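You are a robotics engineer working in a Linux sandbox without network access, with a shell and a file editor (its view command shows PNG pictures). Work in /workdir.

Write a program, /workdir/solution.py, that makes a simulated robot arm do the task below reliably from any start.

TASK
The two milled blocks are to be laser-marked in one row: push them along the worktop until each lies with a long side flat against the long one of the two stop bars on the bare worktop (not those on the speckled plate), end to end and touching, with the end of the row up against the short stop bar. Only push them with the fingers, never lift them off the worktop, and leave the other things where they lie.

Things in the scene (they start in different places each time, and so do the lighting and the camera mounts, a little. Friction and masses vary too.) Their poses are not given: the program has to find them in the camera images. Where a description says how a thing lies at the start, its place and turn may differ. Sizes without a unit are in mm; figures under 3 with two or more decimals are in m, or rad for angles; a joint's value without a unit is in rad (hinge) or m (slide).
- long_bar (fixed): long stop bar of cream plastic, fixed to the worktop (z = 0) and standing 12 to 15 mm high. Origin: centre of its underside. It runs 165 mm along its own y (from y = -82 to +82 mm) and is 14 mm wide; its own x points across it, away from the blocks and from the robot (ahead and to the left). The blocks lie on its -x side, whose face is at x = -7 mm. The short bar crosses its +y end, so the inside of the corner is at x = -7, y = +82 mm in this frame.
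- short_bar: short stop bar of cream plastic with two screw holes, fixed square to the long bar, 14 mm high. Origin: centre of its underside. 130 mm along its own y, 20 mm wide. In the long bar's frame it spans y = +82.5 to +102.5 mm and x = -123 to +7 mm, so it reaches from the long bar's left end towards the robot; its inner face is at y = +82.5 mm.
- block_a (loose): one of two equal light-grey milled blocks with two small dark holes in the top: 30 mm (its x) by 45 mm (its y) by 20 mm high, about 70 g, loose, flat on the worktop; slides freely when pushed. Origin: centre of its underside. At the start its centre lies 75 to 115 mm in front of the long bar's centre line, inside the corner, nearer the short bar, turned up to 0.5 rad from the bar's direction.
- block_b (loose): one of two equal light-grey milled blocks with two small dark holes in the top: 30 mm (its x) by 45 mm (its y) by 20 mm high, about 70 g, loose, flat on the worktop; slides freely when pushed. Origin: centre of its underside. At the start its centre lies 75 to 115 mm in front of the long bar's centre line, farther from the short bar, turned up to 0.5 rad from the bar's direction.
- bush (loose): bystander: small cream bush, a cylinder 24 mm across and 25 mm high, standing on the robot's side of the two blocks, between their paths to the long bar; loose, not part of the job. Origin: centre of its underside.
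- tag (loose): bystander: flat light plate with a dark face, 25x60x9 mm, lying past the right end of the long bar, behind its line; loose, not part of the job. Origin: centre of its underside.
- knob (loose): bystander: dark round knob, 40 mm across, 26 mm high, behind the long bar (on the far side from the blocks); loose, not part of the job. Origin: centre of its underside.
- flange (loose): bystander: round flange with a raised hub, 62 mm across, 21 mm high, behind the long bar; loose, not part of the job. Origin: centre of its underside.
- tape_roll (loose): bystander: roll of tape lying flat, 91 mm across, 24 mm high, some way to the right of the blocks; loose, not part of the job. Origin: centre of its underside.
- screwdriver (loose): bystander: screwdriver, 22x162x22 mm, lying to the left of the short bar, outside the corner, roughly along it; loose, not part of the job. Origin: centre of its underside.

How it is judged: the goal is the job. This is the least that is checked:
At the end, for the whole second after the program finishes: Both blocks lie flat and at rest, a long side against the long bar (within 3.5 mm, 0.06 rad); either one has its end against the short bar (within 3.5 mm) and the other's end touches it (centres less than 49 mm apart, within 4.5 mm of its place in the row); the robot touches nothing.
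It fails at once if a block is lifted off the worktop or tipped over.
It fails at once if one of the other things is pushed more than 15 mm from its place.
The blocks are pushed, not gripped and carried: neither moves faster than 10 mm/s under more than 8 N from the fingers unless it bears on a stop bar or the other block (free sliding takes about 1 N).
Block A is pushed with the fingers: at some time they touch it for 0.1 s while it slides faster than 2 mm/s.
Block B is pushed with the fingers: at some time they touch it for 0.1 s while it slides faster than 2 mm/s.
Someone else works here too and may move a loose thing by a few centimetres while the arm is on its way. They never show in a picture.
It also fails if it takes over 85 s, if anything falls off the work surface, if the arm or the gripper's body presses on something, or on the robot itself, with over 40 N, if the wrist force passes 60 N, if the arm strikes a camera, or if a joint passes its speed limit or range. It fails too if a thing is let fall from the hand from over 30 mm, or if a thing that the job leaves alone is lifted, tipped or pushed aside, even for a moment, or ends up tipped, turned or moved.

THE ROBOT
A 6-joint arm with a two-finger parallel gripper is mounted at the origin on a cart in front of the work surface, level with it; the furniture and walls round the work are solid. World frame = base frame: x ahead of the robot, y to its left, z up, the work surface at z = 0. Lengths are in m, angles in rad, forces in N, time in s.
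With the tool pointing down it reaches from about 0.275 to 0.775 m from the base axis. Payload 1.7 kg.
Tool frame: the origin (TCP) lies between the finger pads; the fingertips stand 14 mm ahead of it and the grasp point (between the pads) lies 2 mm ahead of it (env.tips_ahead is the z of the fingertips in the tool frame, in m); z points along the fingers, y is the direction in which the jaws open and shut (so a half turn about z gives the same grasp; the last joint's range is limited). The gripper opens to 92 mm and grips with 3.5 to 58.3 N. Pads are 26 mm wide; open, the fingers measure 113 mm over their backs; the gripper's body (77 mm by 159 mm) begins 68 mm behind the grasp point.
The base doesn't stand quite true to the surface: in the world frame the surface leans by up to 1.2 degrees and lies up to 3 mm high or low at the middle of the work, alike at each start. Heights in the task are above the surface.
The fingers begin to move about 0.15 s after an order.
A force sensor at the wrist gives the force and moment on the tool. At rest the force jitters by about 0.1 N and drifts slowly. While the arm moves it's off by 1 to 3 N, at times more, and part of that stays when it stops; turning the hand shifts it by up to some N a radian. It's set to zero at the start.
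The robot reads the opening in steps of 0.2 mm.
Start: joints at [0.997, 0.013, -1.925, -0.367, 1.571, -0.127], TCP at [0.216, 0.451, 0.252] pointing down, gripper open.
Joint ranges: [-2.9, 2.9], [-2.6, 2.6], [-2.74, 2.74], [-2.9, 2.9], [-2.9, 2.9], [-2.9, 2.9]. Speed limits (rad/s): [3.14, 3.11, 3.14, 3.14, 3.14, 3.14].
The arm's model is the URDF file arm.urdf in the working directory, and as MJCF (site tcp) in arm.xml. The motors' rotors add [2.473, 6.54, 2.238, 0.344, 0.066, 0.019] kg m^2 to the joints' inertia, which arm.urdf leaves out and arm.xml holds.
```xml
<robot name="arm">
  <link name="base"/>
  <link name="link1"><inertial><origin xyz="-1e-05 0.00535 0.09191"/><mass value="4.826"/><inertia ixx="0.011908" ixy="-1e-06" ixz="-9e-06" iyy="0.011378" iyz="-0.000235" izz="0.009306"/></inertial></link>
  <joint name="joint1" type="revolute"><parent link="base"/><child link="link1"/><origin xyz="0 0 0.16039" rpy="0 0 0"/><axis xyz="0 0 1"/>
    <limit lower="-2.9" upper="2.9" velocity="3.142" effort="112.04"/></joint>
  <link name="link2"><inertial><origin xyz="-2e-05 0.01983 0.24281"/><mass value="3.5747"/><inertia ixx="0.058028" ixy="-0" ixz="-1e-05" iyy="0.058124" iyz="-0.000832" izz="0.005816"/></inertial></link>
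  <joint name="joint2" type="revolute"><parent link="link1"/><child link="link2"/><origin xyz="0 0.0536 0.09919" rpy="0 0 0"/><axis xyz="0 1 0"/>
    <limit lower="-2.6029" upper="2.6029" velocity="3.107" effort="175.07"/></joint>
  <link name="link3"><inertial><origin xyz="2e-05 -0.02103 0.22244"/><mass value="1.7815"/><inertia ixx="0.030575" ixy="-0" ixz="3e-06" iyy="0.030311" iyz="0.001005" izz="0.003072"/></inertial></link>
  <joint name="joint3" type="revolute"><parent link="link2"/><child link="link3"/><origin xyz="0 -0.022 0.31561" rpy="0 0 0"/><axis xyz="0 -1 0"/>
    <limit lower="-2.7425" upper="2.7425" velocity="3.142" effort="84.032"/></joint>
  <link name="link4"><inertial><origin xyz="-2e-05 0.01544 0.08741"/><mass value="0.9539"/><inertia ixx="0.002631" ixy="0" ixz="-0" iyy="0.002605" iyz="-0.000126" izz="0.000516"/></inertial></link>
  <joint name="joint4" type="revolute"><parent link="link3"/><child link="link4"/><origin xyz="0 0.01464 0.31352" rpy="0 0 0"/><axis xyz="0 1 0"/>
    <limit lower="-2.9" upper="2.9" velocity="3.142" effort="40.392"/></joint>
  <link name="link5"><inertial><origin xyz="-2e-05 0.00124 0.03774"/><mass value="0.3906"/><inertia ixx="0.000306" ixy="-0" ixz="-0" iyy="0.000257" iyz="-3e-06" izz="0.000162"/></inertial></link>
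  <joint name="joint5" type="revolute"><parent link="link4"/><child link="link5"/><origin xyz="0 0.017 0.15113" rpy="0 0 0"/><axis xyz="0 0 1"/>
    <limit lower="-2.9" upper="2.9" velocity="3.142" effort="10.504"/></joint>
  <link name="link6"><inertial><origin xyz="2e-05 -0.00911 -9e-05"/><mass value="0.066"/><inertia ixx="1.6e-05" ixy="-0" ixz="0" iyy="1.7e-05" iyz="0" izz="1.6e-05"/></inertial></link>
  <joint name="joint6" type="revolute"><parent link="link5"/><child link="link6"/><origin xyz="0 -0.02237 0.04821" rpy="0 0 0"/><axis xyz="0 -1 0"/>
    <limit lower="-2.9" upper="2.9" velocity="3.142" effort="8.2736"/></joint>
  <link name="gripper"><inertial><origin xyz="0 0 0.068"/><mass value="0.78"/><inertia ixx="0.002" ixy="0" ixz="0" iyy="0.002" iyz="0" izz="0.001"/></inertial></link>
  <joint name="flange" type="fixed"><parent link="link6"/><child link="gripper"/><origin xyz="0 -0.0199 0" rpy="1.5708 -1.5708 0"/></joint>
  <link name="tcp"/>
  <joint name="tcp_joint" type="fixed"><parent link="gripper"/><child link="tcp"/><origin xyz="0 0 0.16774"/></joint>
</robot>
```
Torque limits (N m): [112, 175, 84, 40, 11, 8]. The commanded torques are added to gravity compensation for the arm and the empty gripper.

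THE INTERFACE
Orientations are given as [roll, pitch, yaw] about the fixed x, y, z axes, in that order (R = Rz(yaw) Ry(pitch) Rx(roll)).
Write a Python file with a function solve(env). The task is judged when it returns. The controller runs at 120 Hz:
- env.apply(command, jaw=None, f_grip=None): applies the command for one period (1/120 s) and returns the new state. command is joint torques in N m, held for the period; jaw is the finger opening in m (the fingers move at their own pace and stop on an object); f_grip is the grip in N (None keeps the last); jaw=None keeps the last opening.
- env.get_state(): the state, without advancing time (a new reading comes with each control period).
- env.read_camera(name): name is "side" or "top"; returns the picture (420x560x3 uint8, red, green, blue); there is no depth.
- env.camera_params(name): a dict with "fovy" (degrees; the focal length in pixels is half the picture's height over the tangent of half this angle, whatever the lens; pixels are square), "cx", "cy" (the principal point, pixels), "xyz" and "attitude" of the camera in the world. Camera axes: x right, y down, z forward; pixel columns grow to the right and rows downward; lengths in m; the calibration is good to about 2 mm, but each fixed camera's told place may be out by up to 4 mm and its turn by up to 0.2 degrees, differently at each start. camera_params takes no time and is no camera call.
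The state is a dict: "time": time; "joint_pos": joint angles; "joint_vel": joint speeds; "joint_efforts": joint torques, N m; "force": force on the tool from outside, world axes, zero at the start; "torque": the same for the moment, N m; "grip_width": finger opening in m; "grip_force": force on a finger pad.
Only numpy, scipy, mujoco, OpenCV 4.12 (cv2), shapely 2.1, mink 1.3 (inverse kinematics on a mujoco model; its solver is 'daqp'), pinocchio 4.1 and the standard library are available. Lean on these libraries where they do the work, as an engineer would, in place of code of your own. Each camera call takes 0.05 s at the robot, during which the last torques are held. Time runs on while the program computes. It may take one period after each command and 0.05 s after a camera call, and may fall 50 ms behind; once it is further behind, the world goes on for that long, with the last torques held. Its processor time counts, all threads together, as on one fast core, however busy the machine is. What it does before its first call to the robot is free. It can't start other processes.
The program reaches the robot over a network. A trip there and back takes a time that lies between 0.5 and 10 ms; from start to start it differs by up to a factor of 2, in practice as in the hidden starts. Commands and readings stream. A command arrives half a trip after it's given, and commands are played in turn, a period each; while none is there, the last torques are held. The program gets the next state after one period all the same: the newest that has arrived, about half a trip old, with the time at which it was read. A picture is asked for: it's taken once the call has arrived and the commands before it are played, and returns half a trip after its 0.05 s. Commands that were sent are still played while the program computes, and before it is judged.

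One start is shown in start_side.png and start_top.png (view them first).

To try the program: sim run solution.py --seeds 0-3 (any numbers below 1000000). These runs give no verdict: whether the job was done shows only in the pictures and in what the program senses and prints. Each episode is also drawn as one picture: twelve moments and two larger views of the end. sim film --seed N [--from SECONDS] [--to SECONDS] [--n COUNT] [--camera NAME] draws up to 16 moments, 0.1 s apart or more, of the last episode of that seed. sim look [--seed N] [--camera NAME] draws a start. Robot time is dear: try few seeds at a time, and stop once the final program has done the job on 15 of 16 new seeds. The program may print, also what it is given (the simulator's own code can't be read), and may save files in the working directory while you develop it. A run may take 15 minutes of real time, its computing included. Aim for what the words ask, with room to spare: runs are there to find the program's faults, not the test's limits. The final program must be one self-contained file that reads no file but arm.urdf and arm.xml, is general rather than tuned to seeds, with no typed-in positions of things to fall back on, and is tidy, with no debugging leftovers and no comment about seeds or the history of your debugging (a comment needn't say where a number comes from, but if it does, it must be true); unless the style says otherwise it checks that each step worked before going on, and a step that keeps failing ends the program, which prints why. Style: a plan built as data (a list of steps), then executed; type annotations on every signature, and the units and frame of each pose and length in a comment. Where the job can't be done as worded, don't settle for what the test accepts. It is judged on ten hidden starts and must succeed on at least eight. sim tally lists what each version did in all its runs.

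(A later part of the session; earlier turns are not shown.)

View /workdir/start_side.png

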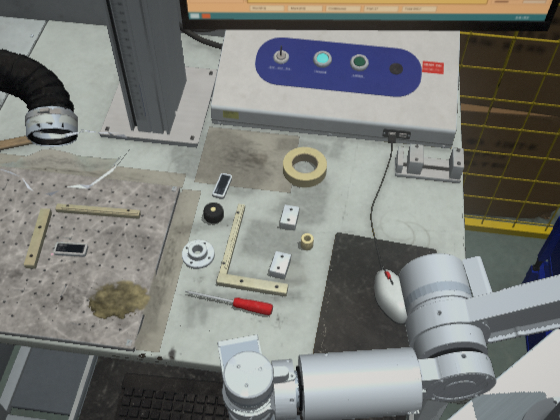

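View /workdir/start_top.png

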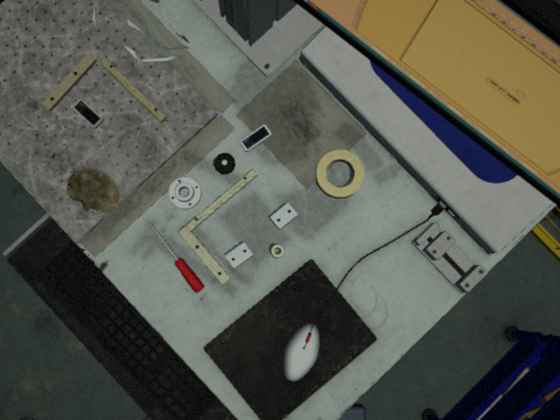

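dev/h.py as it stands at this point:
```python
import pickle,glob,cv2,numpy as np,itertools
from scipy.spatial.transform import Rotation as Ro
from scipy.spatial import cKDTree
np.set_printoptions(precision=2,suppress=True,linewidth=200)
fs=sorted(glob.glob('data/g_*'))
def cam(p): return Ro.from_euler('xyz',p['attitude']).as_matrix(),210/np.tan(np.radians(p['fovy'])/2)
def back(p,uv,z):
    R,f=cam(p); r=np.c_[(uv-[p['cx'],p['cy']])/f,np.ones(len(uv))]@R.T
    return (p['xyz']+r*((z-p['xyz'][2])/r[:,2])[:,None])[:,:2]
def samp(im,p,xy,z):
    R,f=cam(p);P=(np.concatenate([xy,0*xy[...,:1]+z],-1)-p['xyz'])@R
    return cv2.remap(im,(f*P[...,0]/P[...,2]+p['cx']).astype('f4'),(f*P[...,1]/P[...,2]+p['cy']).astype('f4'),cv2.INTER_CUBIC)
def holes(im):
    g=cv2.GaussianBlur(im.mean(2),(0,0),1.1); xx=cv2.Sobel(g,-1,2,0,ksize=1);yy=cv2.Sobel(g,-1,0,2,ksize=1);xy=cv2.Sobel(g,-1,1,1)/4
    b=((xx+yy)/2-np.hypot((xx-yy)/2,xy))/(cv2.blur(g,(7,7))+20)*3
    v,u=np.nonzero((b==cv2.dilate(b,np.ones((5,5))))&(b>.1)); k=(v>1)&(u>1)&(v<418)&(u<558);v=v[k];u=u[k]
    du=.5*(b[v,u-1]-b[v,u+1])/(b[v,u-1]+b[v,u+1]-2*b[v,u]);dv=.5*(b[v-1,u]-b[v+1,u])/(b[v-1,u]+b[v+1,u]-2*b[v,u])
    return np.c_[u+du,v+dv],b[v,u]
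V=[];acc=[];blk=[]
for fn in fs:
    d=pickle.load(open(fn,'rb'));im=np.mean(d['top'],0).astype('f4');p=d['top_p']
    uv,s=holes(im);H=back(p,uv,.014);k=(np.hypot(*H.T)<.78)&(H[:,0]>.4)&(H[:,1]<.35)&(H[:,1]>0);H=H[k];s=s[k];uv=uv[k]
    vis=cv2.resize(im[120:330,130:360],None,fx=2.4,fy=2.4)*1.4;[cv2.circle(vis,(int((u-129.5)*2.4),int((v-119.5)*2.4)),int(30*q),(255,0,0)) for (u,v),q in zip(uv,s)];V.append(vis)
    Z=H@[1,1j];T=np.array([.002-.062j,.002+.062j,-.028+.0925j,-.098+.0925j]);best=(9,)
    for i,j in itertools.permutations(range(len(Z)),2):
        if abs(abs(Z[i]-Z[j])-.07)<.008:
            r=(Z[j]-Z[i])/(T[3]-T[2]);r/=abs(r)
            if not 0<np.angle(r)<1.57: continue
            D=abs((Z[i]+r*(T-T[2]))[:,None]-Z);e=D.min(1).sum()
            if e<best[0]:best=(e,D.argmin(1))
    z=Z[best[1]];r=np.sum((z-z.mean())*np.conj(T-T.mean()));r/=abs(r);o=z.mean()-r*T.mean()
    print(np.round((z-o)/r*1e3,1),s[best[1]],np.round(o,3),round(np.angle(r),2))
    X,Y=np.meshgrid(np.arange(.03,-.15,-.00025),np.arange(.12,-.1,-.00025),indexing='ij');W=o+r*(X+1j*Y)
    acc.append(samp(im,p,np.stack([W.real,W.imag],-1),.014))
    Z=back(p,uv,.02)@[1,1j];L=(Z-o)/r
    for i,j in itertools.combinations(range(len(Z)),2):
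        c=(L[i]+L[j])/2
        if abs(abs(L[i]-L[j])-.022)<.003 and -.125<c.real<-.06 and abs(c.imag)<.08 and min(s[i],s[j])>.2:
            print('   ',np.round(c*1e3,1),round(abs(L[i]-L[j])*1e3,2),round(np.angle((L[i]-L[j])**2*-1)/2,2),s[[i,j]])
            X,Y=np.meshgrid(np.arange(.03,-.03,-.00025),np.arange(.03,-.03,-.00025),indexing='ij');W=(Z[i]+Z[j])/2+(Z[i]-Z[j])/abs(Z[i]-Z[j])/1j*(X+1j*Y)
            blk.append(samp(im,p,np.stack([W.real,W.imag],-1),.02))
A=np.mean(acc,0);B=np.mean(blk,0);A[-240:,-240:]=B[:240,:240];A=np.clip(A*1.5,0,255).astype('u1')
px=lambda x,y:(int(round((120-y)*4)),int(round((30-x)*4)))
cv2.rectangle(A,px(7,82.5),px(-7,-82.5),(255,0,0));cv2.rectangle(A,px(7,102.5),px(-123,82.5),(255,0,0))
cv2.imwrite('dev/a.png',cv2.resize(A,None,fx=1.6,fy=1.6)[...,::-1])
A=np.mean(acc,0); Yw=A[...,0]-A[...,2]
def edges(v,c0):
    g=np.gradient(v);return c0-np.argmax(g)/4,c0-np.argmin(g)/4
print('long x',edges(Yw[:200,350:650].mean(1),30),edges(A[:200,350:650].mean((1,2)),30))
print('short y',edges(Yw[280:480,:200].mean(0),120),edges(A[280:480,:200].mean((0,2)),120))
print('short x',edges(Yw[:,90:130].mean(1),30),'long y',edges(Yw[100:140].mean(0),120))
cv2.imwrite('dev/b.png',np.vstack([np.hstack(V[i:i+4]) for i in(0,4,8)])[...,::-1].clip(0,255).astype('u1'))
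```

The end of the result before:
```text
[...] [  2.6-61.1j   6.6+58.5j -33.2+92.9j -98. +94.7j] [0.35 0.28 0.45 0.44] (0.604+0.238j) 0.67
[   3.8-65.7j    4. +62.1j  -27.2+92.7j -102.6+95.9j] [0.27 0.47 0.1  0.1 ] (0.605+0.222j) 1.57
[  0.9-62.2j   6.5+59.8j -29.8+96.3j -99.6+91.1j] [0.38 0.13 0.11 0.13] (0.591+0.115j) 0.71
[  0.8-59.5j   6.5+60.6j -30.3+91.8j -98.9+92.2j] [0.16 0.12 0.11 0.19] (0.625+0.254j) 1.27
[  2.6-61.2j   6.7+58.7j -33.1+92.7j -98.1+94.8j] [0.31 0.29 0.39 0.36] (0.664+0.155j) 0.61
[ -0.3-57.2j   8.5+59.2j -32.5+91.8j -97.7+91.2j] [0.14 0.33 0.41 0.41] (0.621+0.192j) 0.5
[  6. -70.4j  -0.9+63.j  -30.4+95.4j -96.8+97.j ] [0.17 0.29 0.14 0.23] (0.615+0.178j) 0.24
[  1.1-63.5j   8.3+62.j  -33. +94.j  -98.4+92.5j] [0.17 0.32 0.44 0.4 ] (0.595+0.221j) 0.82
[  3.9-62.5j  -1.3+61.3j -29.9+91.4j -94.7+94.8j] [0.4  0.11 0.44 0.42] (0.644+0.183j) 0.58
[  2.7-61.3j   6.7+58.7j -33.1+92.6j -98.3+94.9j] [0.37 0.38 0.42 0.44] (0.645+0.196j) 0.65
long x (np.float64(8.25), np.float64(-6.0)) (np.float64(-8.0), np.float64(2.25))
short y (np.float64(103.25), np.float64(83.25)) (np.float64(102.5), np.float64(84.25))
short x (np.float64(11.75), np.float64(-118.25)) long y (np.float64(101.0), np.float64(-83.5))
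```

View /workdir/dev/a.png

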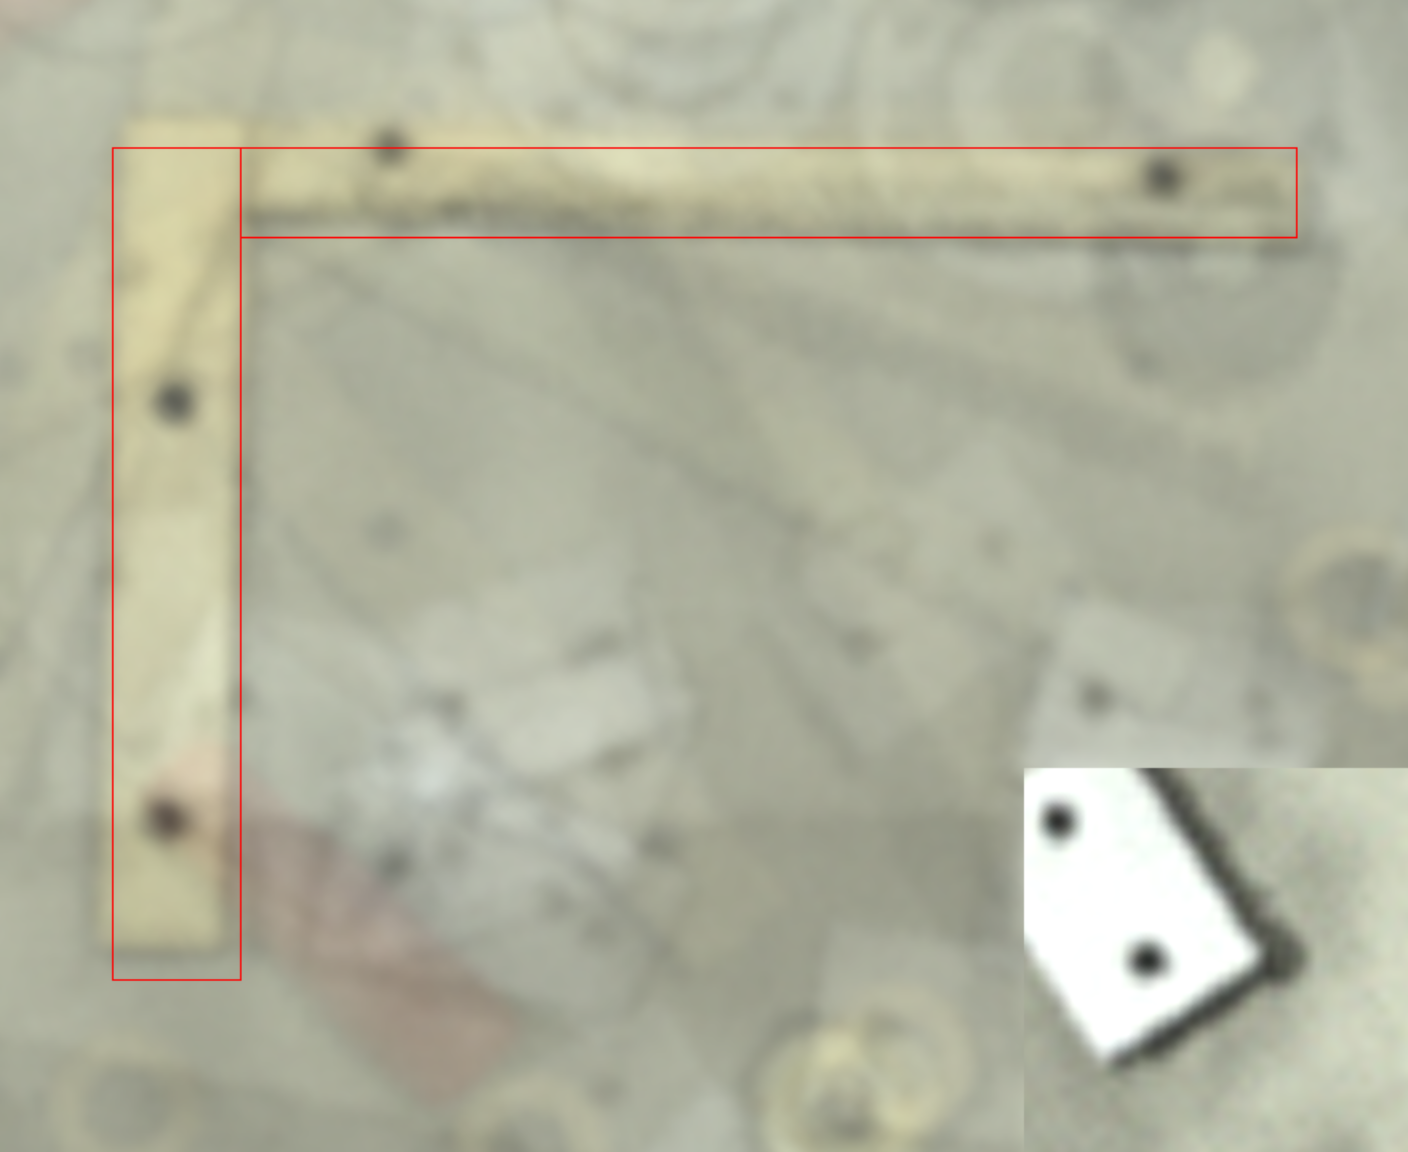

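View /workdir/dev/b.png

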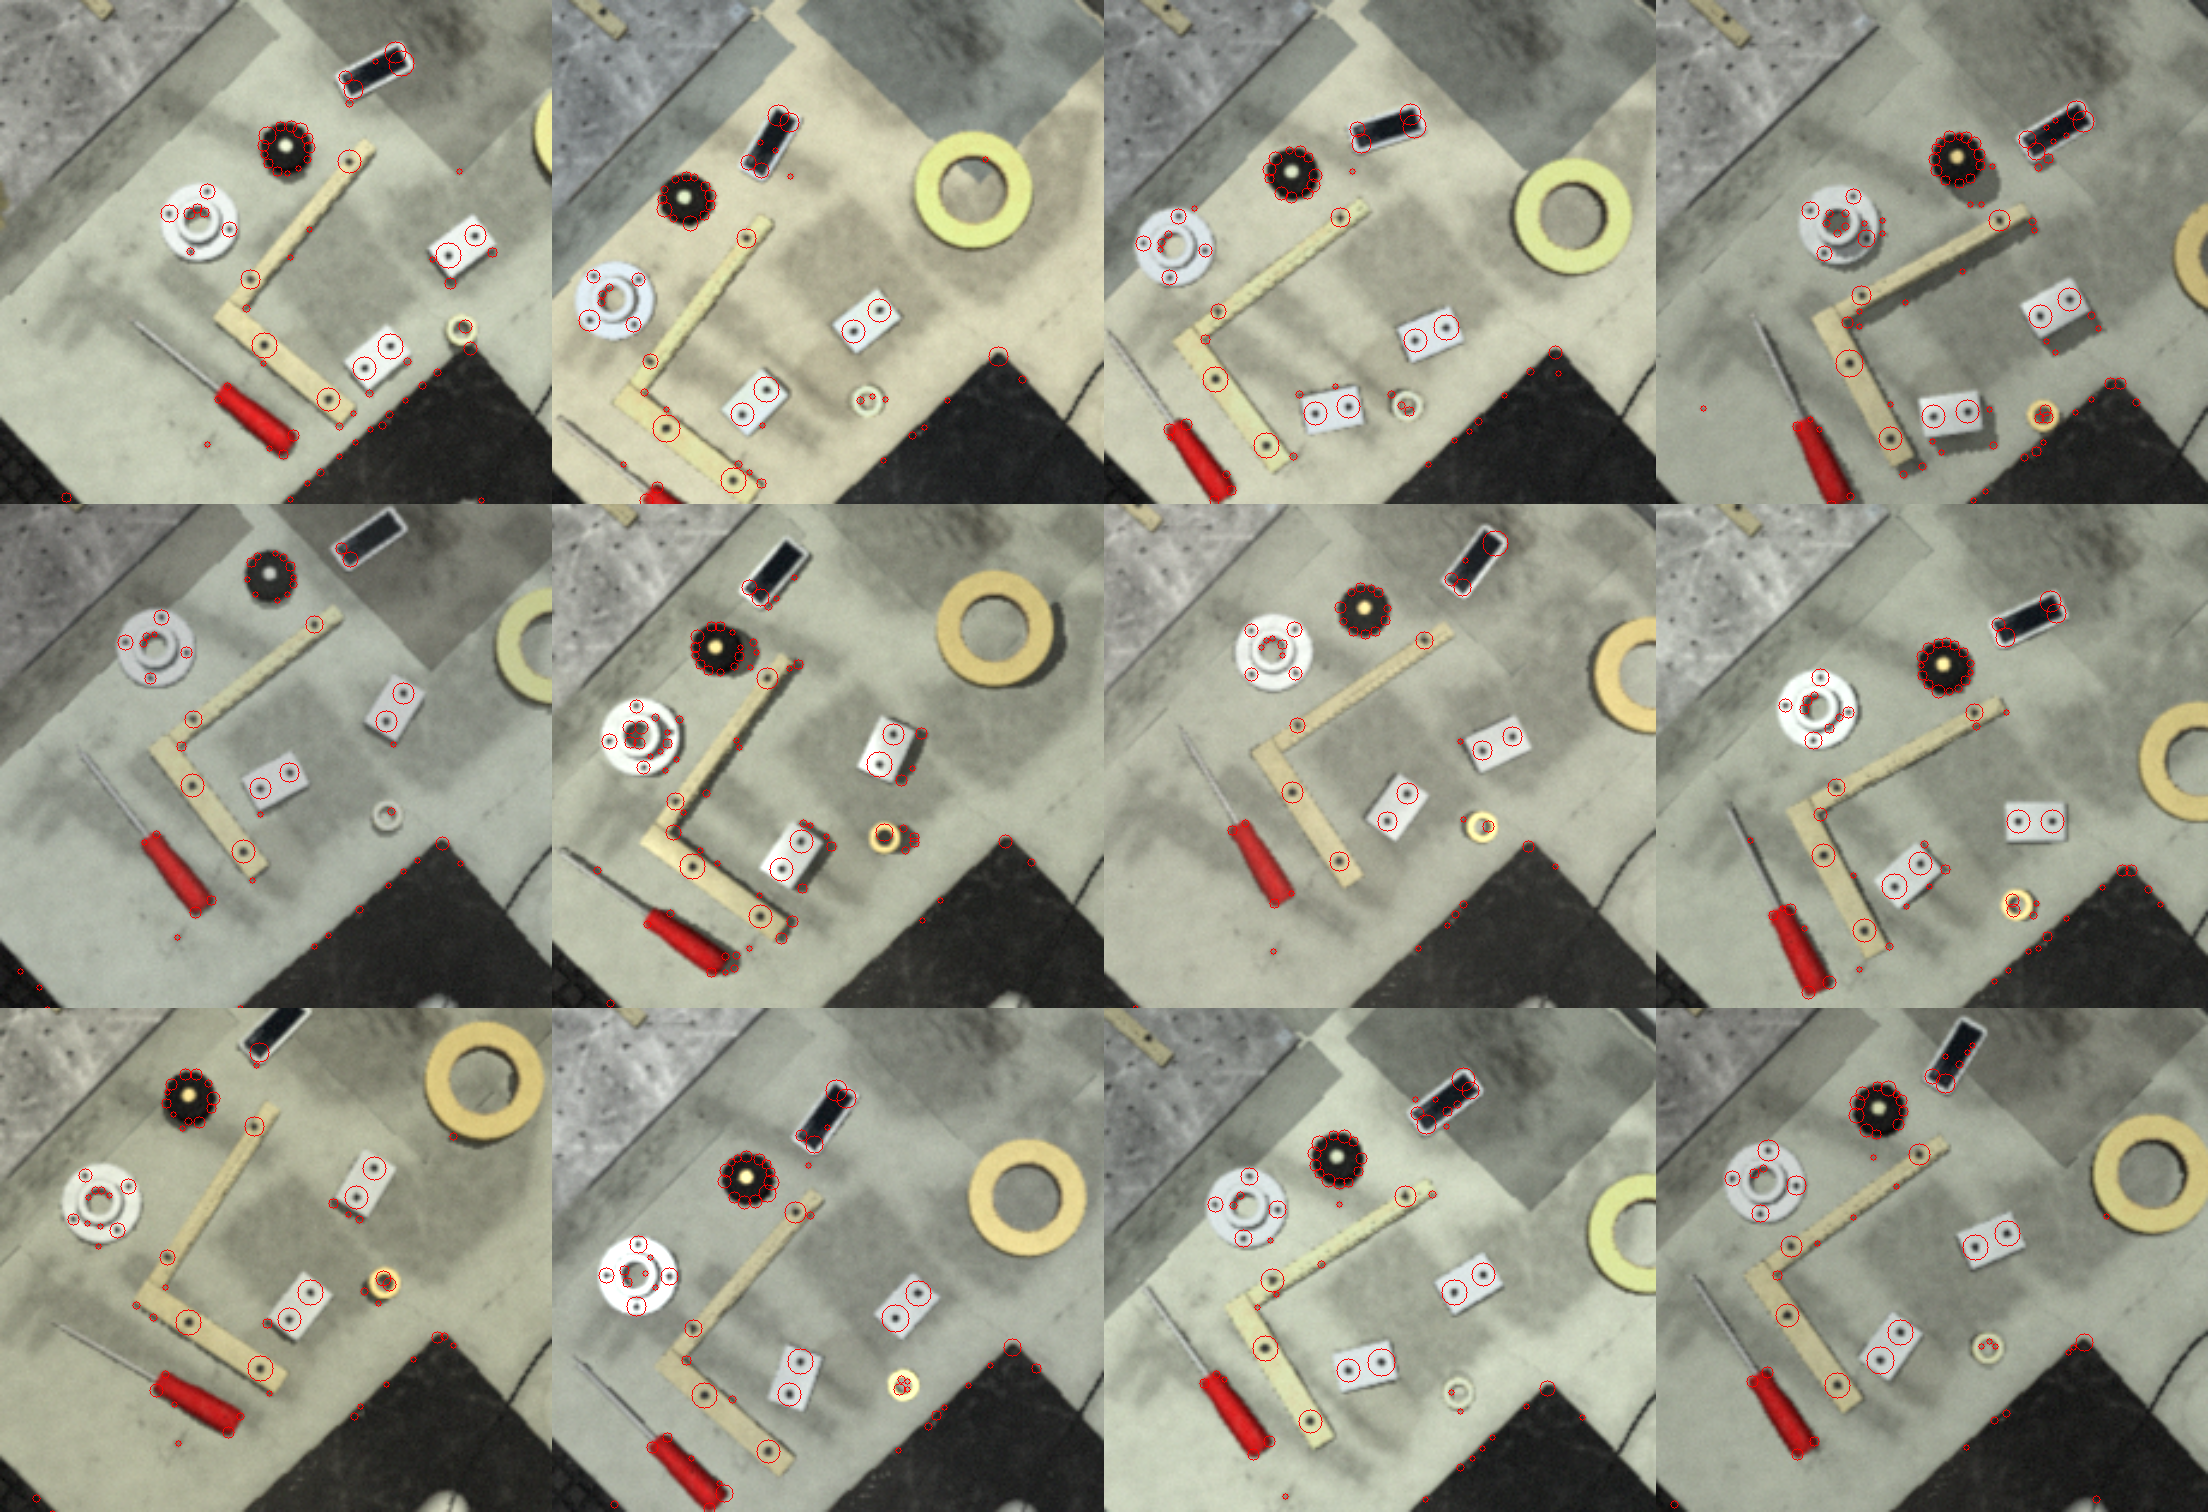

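```bash
cd /workdir; python - <<'E'
s=open('dev/h.py').read()
s=s.replace("[.002-.062j,.002+.062j,-.028+.0925j,-.098+.0925j]","[.002-.060j,.002+.060j,-.0385+.0925j,-.1035+.0925j]").replace("-.07)<.008","-.065)<.003").replace("-.022)<.003","-.025)<.004").replace("min(s[i],s[j])>.2","min(s[i],s[j])>.1")
s=s.replace("    return np.c_[u+du,v+dv],b[v,u]","""    uv=np.c_[u+du,v+dv].astype('f4');a=np.arange(12)*np.pi/6;G=im.mean(2)
    ring=cv2.remap(G,(uv[:,:1]+2.6*np.cos(a)).astype('f4'),(uv[:,1:]+2.6*np.sin(a)).astype('f4'),1);c=G[v,u]
    s=(ring.min(1)-c)/(ring.mean(1)+10);return uv[s>.15],s[s>.15]""")
open('dev/h.py','w').write(s)
E
python dev/h.py
```

View /workdir/dev/a.png

```text
[   2.1-60.1j    2.2+60.j   -38.6+92.4j -103.6+92.7j] [0.63 0.51 0.62 0.6 ] (0.639+0.159j) 0.89
    (-108-64.4j) 25.82 -0.24 [0.64 0.68]
    (-112.4+43.7j) 26.05 -0.17 [0.7  0.66]
[   2.2-60.4j    2.3+60.1j  -38.8+92.5j -103.7+92.8j] [0.56 0.38 0.65 0.59] (0.584+0.254j) 0.89
    (-111.2-65.8j) 25.74 -0.24 [0.67 0.63]
    (-80.8+35.8j) 26.55 -0.13 [0.7  0.67]
    (-89.4+34.6j) 27.59 0.52 [0.7  0.23]
[   2. -60.j     2.2+59.7j  -38.7+92.8j -103.5+92.5j] [0.53 0.42 0.65 0.6 ] (0.606+0.239j) 0.64
    (-113.3-60.1j) 25.95 -0.27 [0.66 0.67]
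    (-94.6+35.4j) 28.37 -0.45 [0.21 0.17]
    (-104.1+35j) 25.74 0.27 [0.21 0.65]
    (-113.2+35.7j) 26.08 -0.45 [0.67 0.65]
[   2.1-60.2j    2.1+60.j   -38.6+92.5j -103.6+92.6j] [0.55 0.49 0.65 0.61] (0.622+0.165j) 0.52
    (-77.4-64.1j) 25.89 0.01 [0.69 0.64]
    (-109.5+43.9j) 26.09 -0.36 [0.68 0.64]
[   2.2-60.4j    2.2+59.9j  -38.7+92.6j -103.7+92.9j] [0.5  0.44 0.57 0.55] (0.667+0.172j) 0.69
    (-88.4-69.1j) 25.96 0.36 [0.58 0.58]
    (-75.9+39.5j) 25.97 -0.17 [0.54 0.59]
[   2. -60.1j    2.5+59.9j  -38.7+92.7j -103.8+92.6j] [0.59 0.42 0.62 0.61] (0.624+0.246j) 0.91
    (-106.8-69.3j) 25.93 0.2 [0.65 0.64]
    (-95.7+40.2j) 25.8 0.02 [0.66 0.61]
[   2. -60.1j    2.3+59.9j  -38.6+92.6j -103.7+92.6j] [0.47 0.48 0.55 0.53] (0.666+0.156j) 0.57
    (-98.4-60.5j) 25.96 -0.16 [0.54 0.6 ]
    (-95.1+32.1j) 26.12 0.35 [0.62 0.56]
[   2.2-60.3j    2.1+59.8j  -38.6+92.8j -103.8+92.7j] [0.48 0.42 0.62 0.6 ] (0.628+0.195j) 0.51
    (-93.7-60.9j) 25.99 -0.5 [0.64 0.65]
    (-82.9+43.8j) 26.09 0.23 [0.66 0.69]
[   1.9-60.j     2.2+60.1j  -38.6+92.4j -103.6+92.5j] [0.5  0.53 0.65 0.62] (0.647+0.203j) 0.98
    (-93.5-69.9j) 26.19 0.04 [0.62 0.65]
    (-103+36.3j) 26.14 -0.1 [0.7  0.67]
[   2.2-60.2j    2.1+59.7j  -38.4+92.7j -103.8+92.7j] [0.53 0.35 0.61 0.58] (0.598+0.228j) 0.84
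    (-111.1-61.7j) 26.01 -0.01 [0.67 0.69]
    (-82.6+36.7j) 26.21 0.39 [0.72 0.65]
[   2.1-59.9j    2.2+59.9j  -38.7+92.3j -103.6+92.8j] [0.57 0.52 0.63 0.61] (0.649+0.183j) 0.54
    (-80.9-64.4j) 25.82 -0.03 [0.67 0.64]
    (-91.3+35.7j) 25.78 -0.32 [0.7  0.61]
[   2.1-60.1j    2.3+59.9j  -38.5+92.5j -103.9+92.7j] [0.51 0.53 0.59 0.57] (0.648+0.197j) 0.61
    (-83.7-65.7j) 26.32 -0.22 [0.71 0.67]
    (-103.8+43.2j) 26.02 0.32 [0.67 0.7 ]
long x (np.float64(6.0), np.float64(-8.5)) (np.float64(-10.5), np.float64(-5.5))
short y (np.float64(102.5), np.float64(82.5)) (np.float64(101.75), np.float64(83.25))
short x (np.float64(6.0), np.float64(-123.75)) long y (np.float64(102.25), np.float64(-82.5))
```

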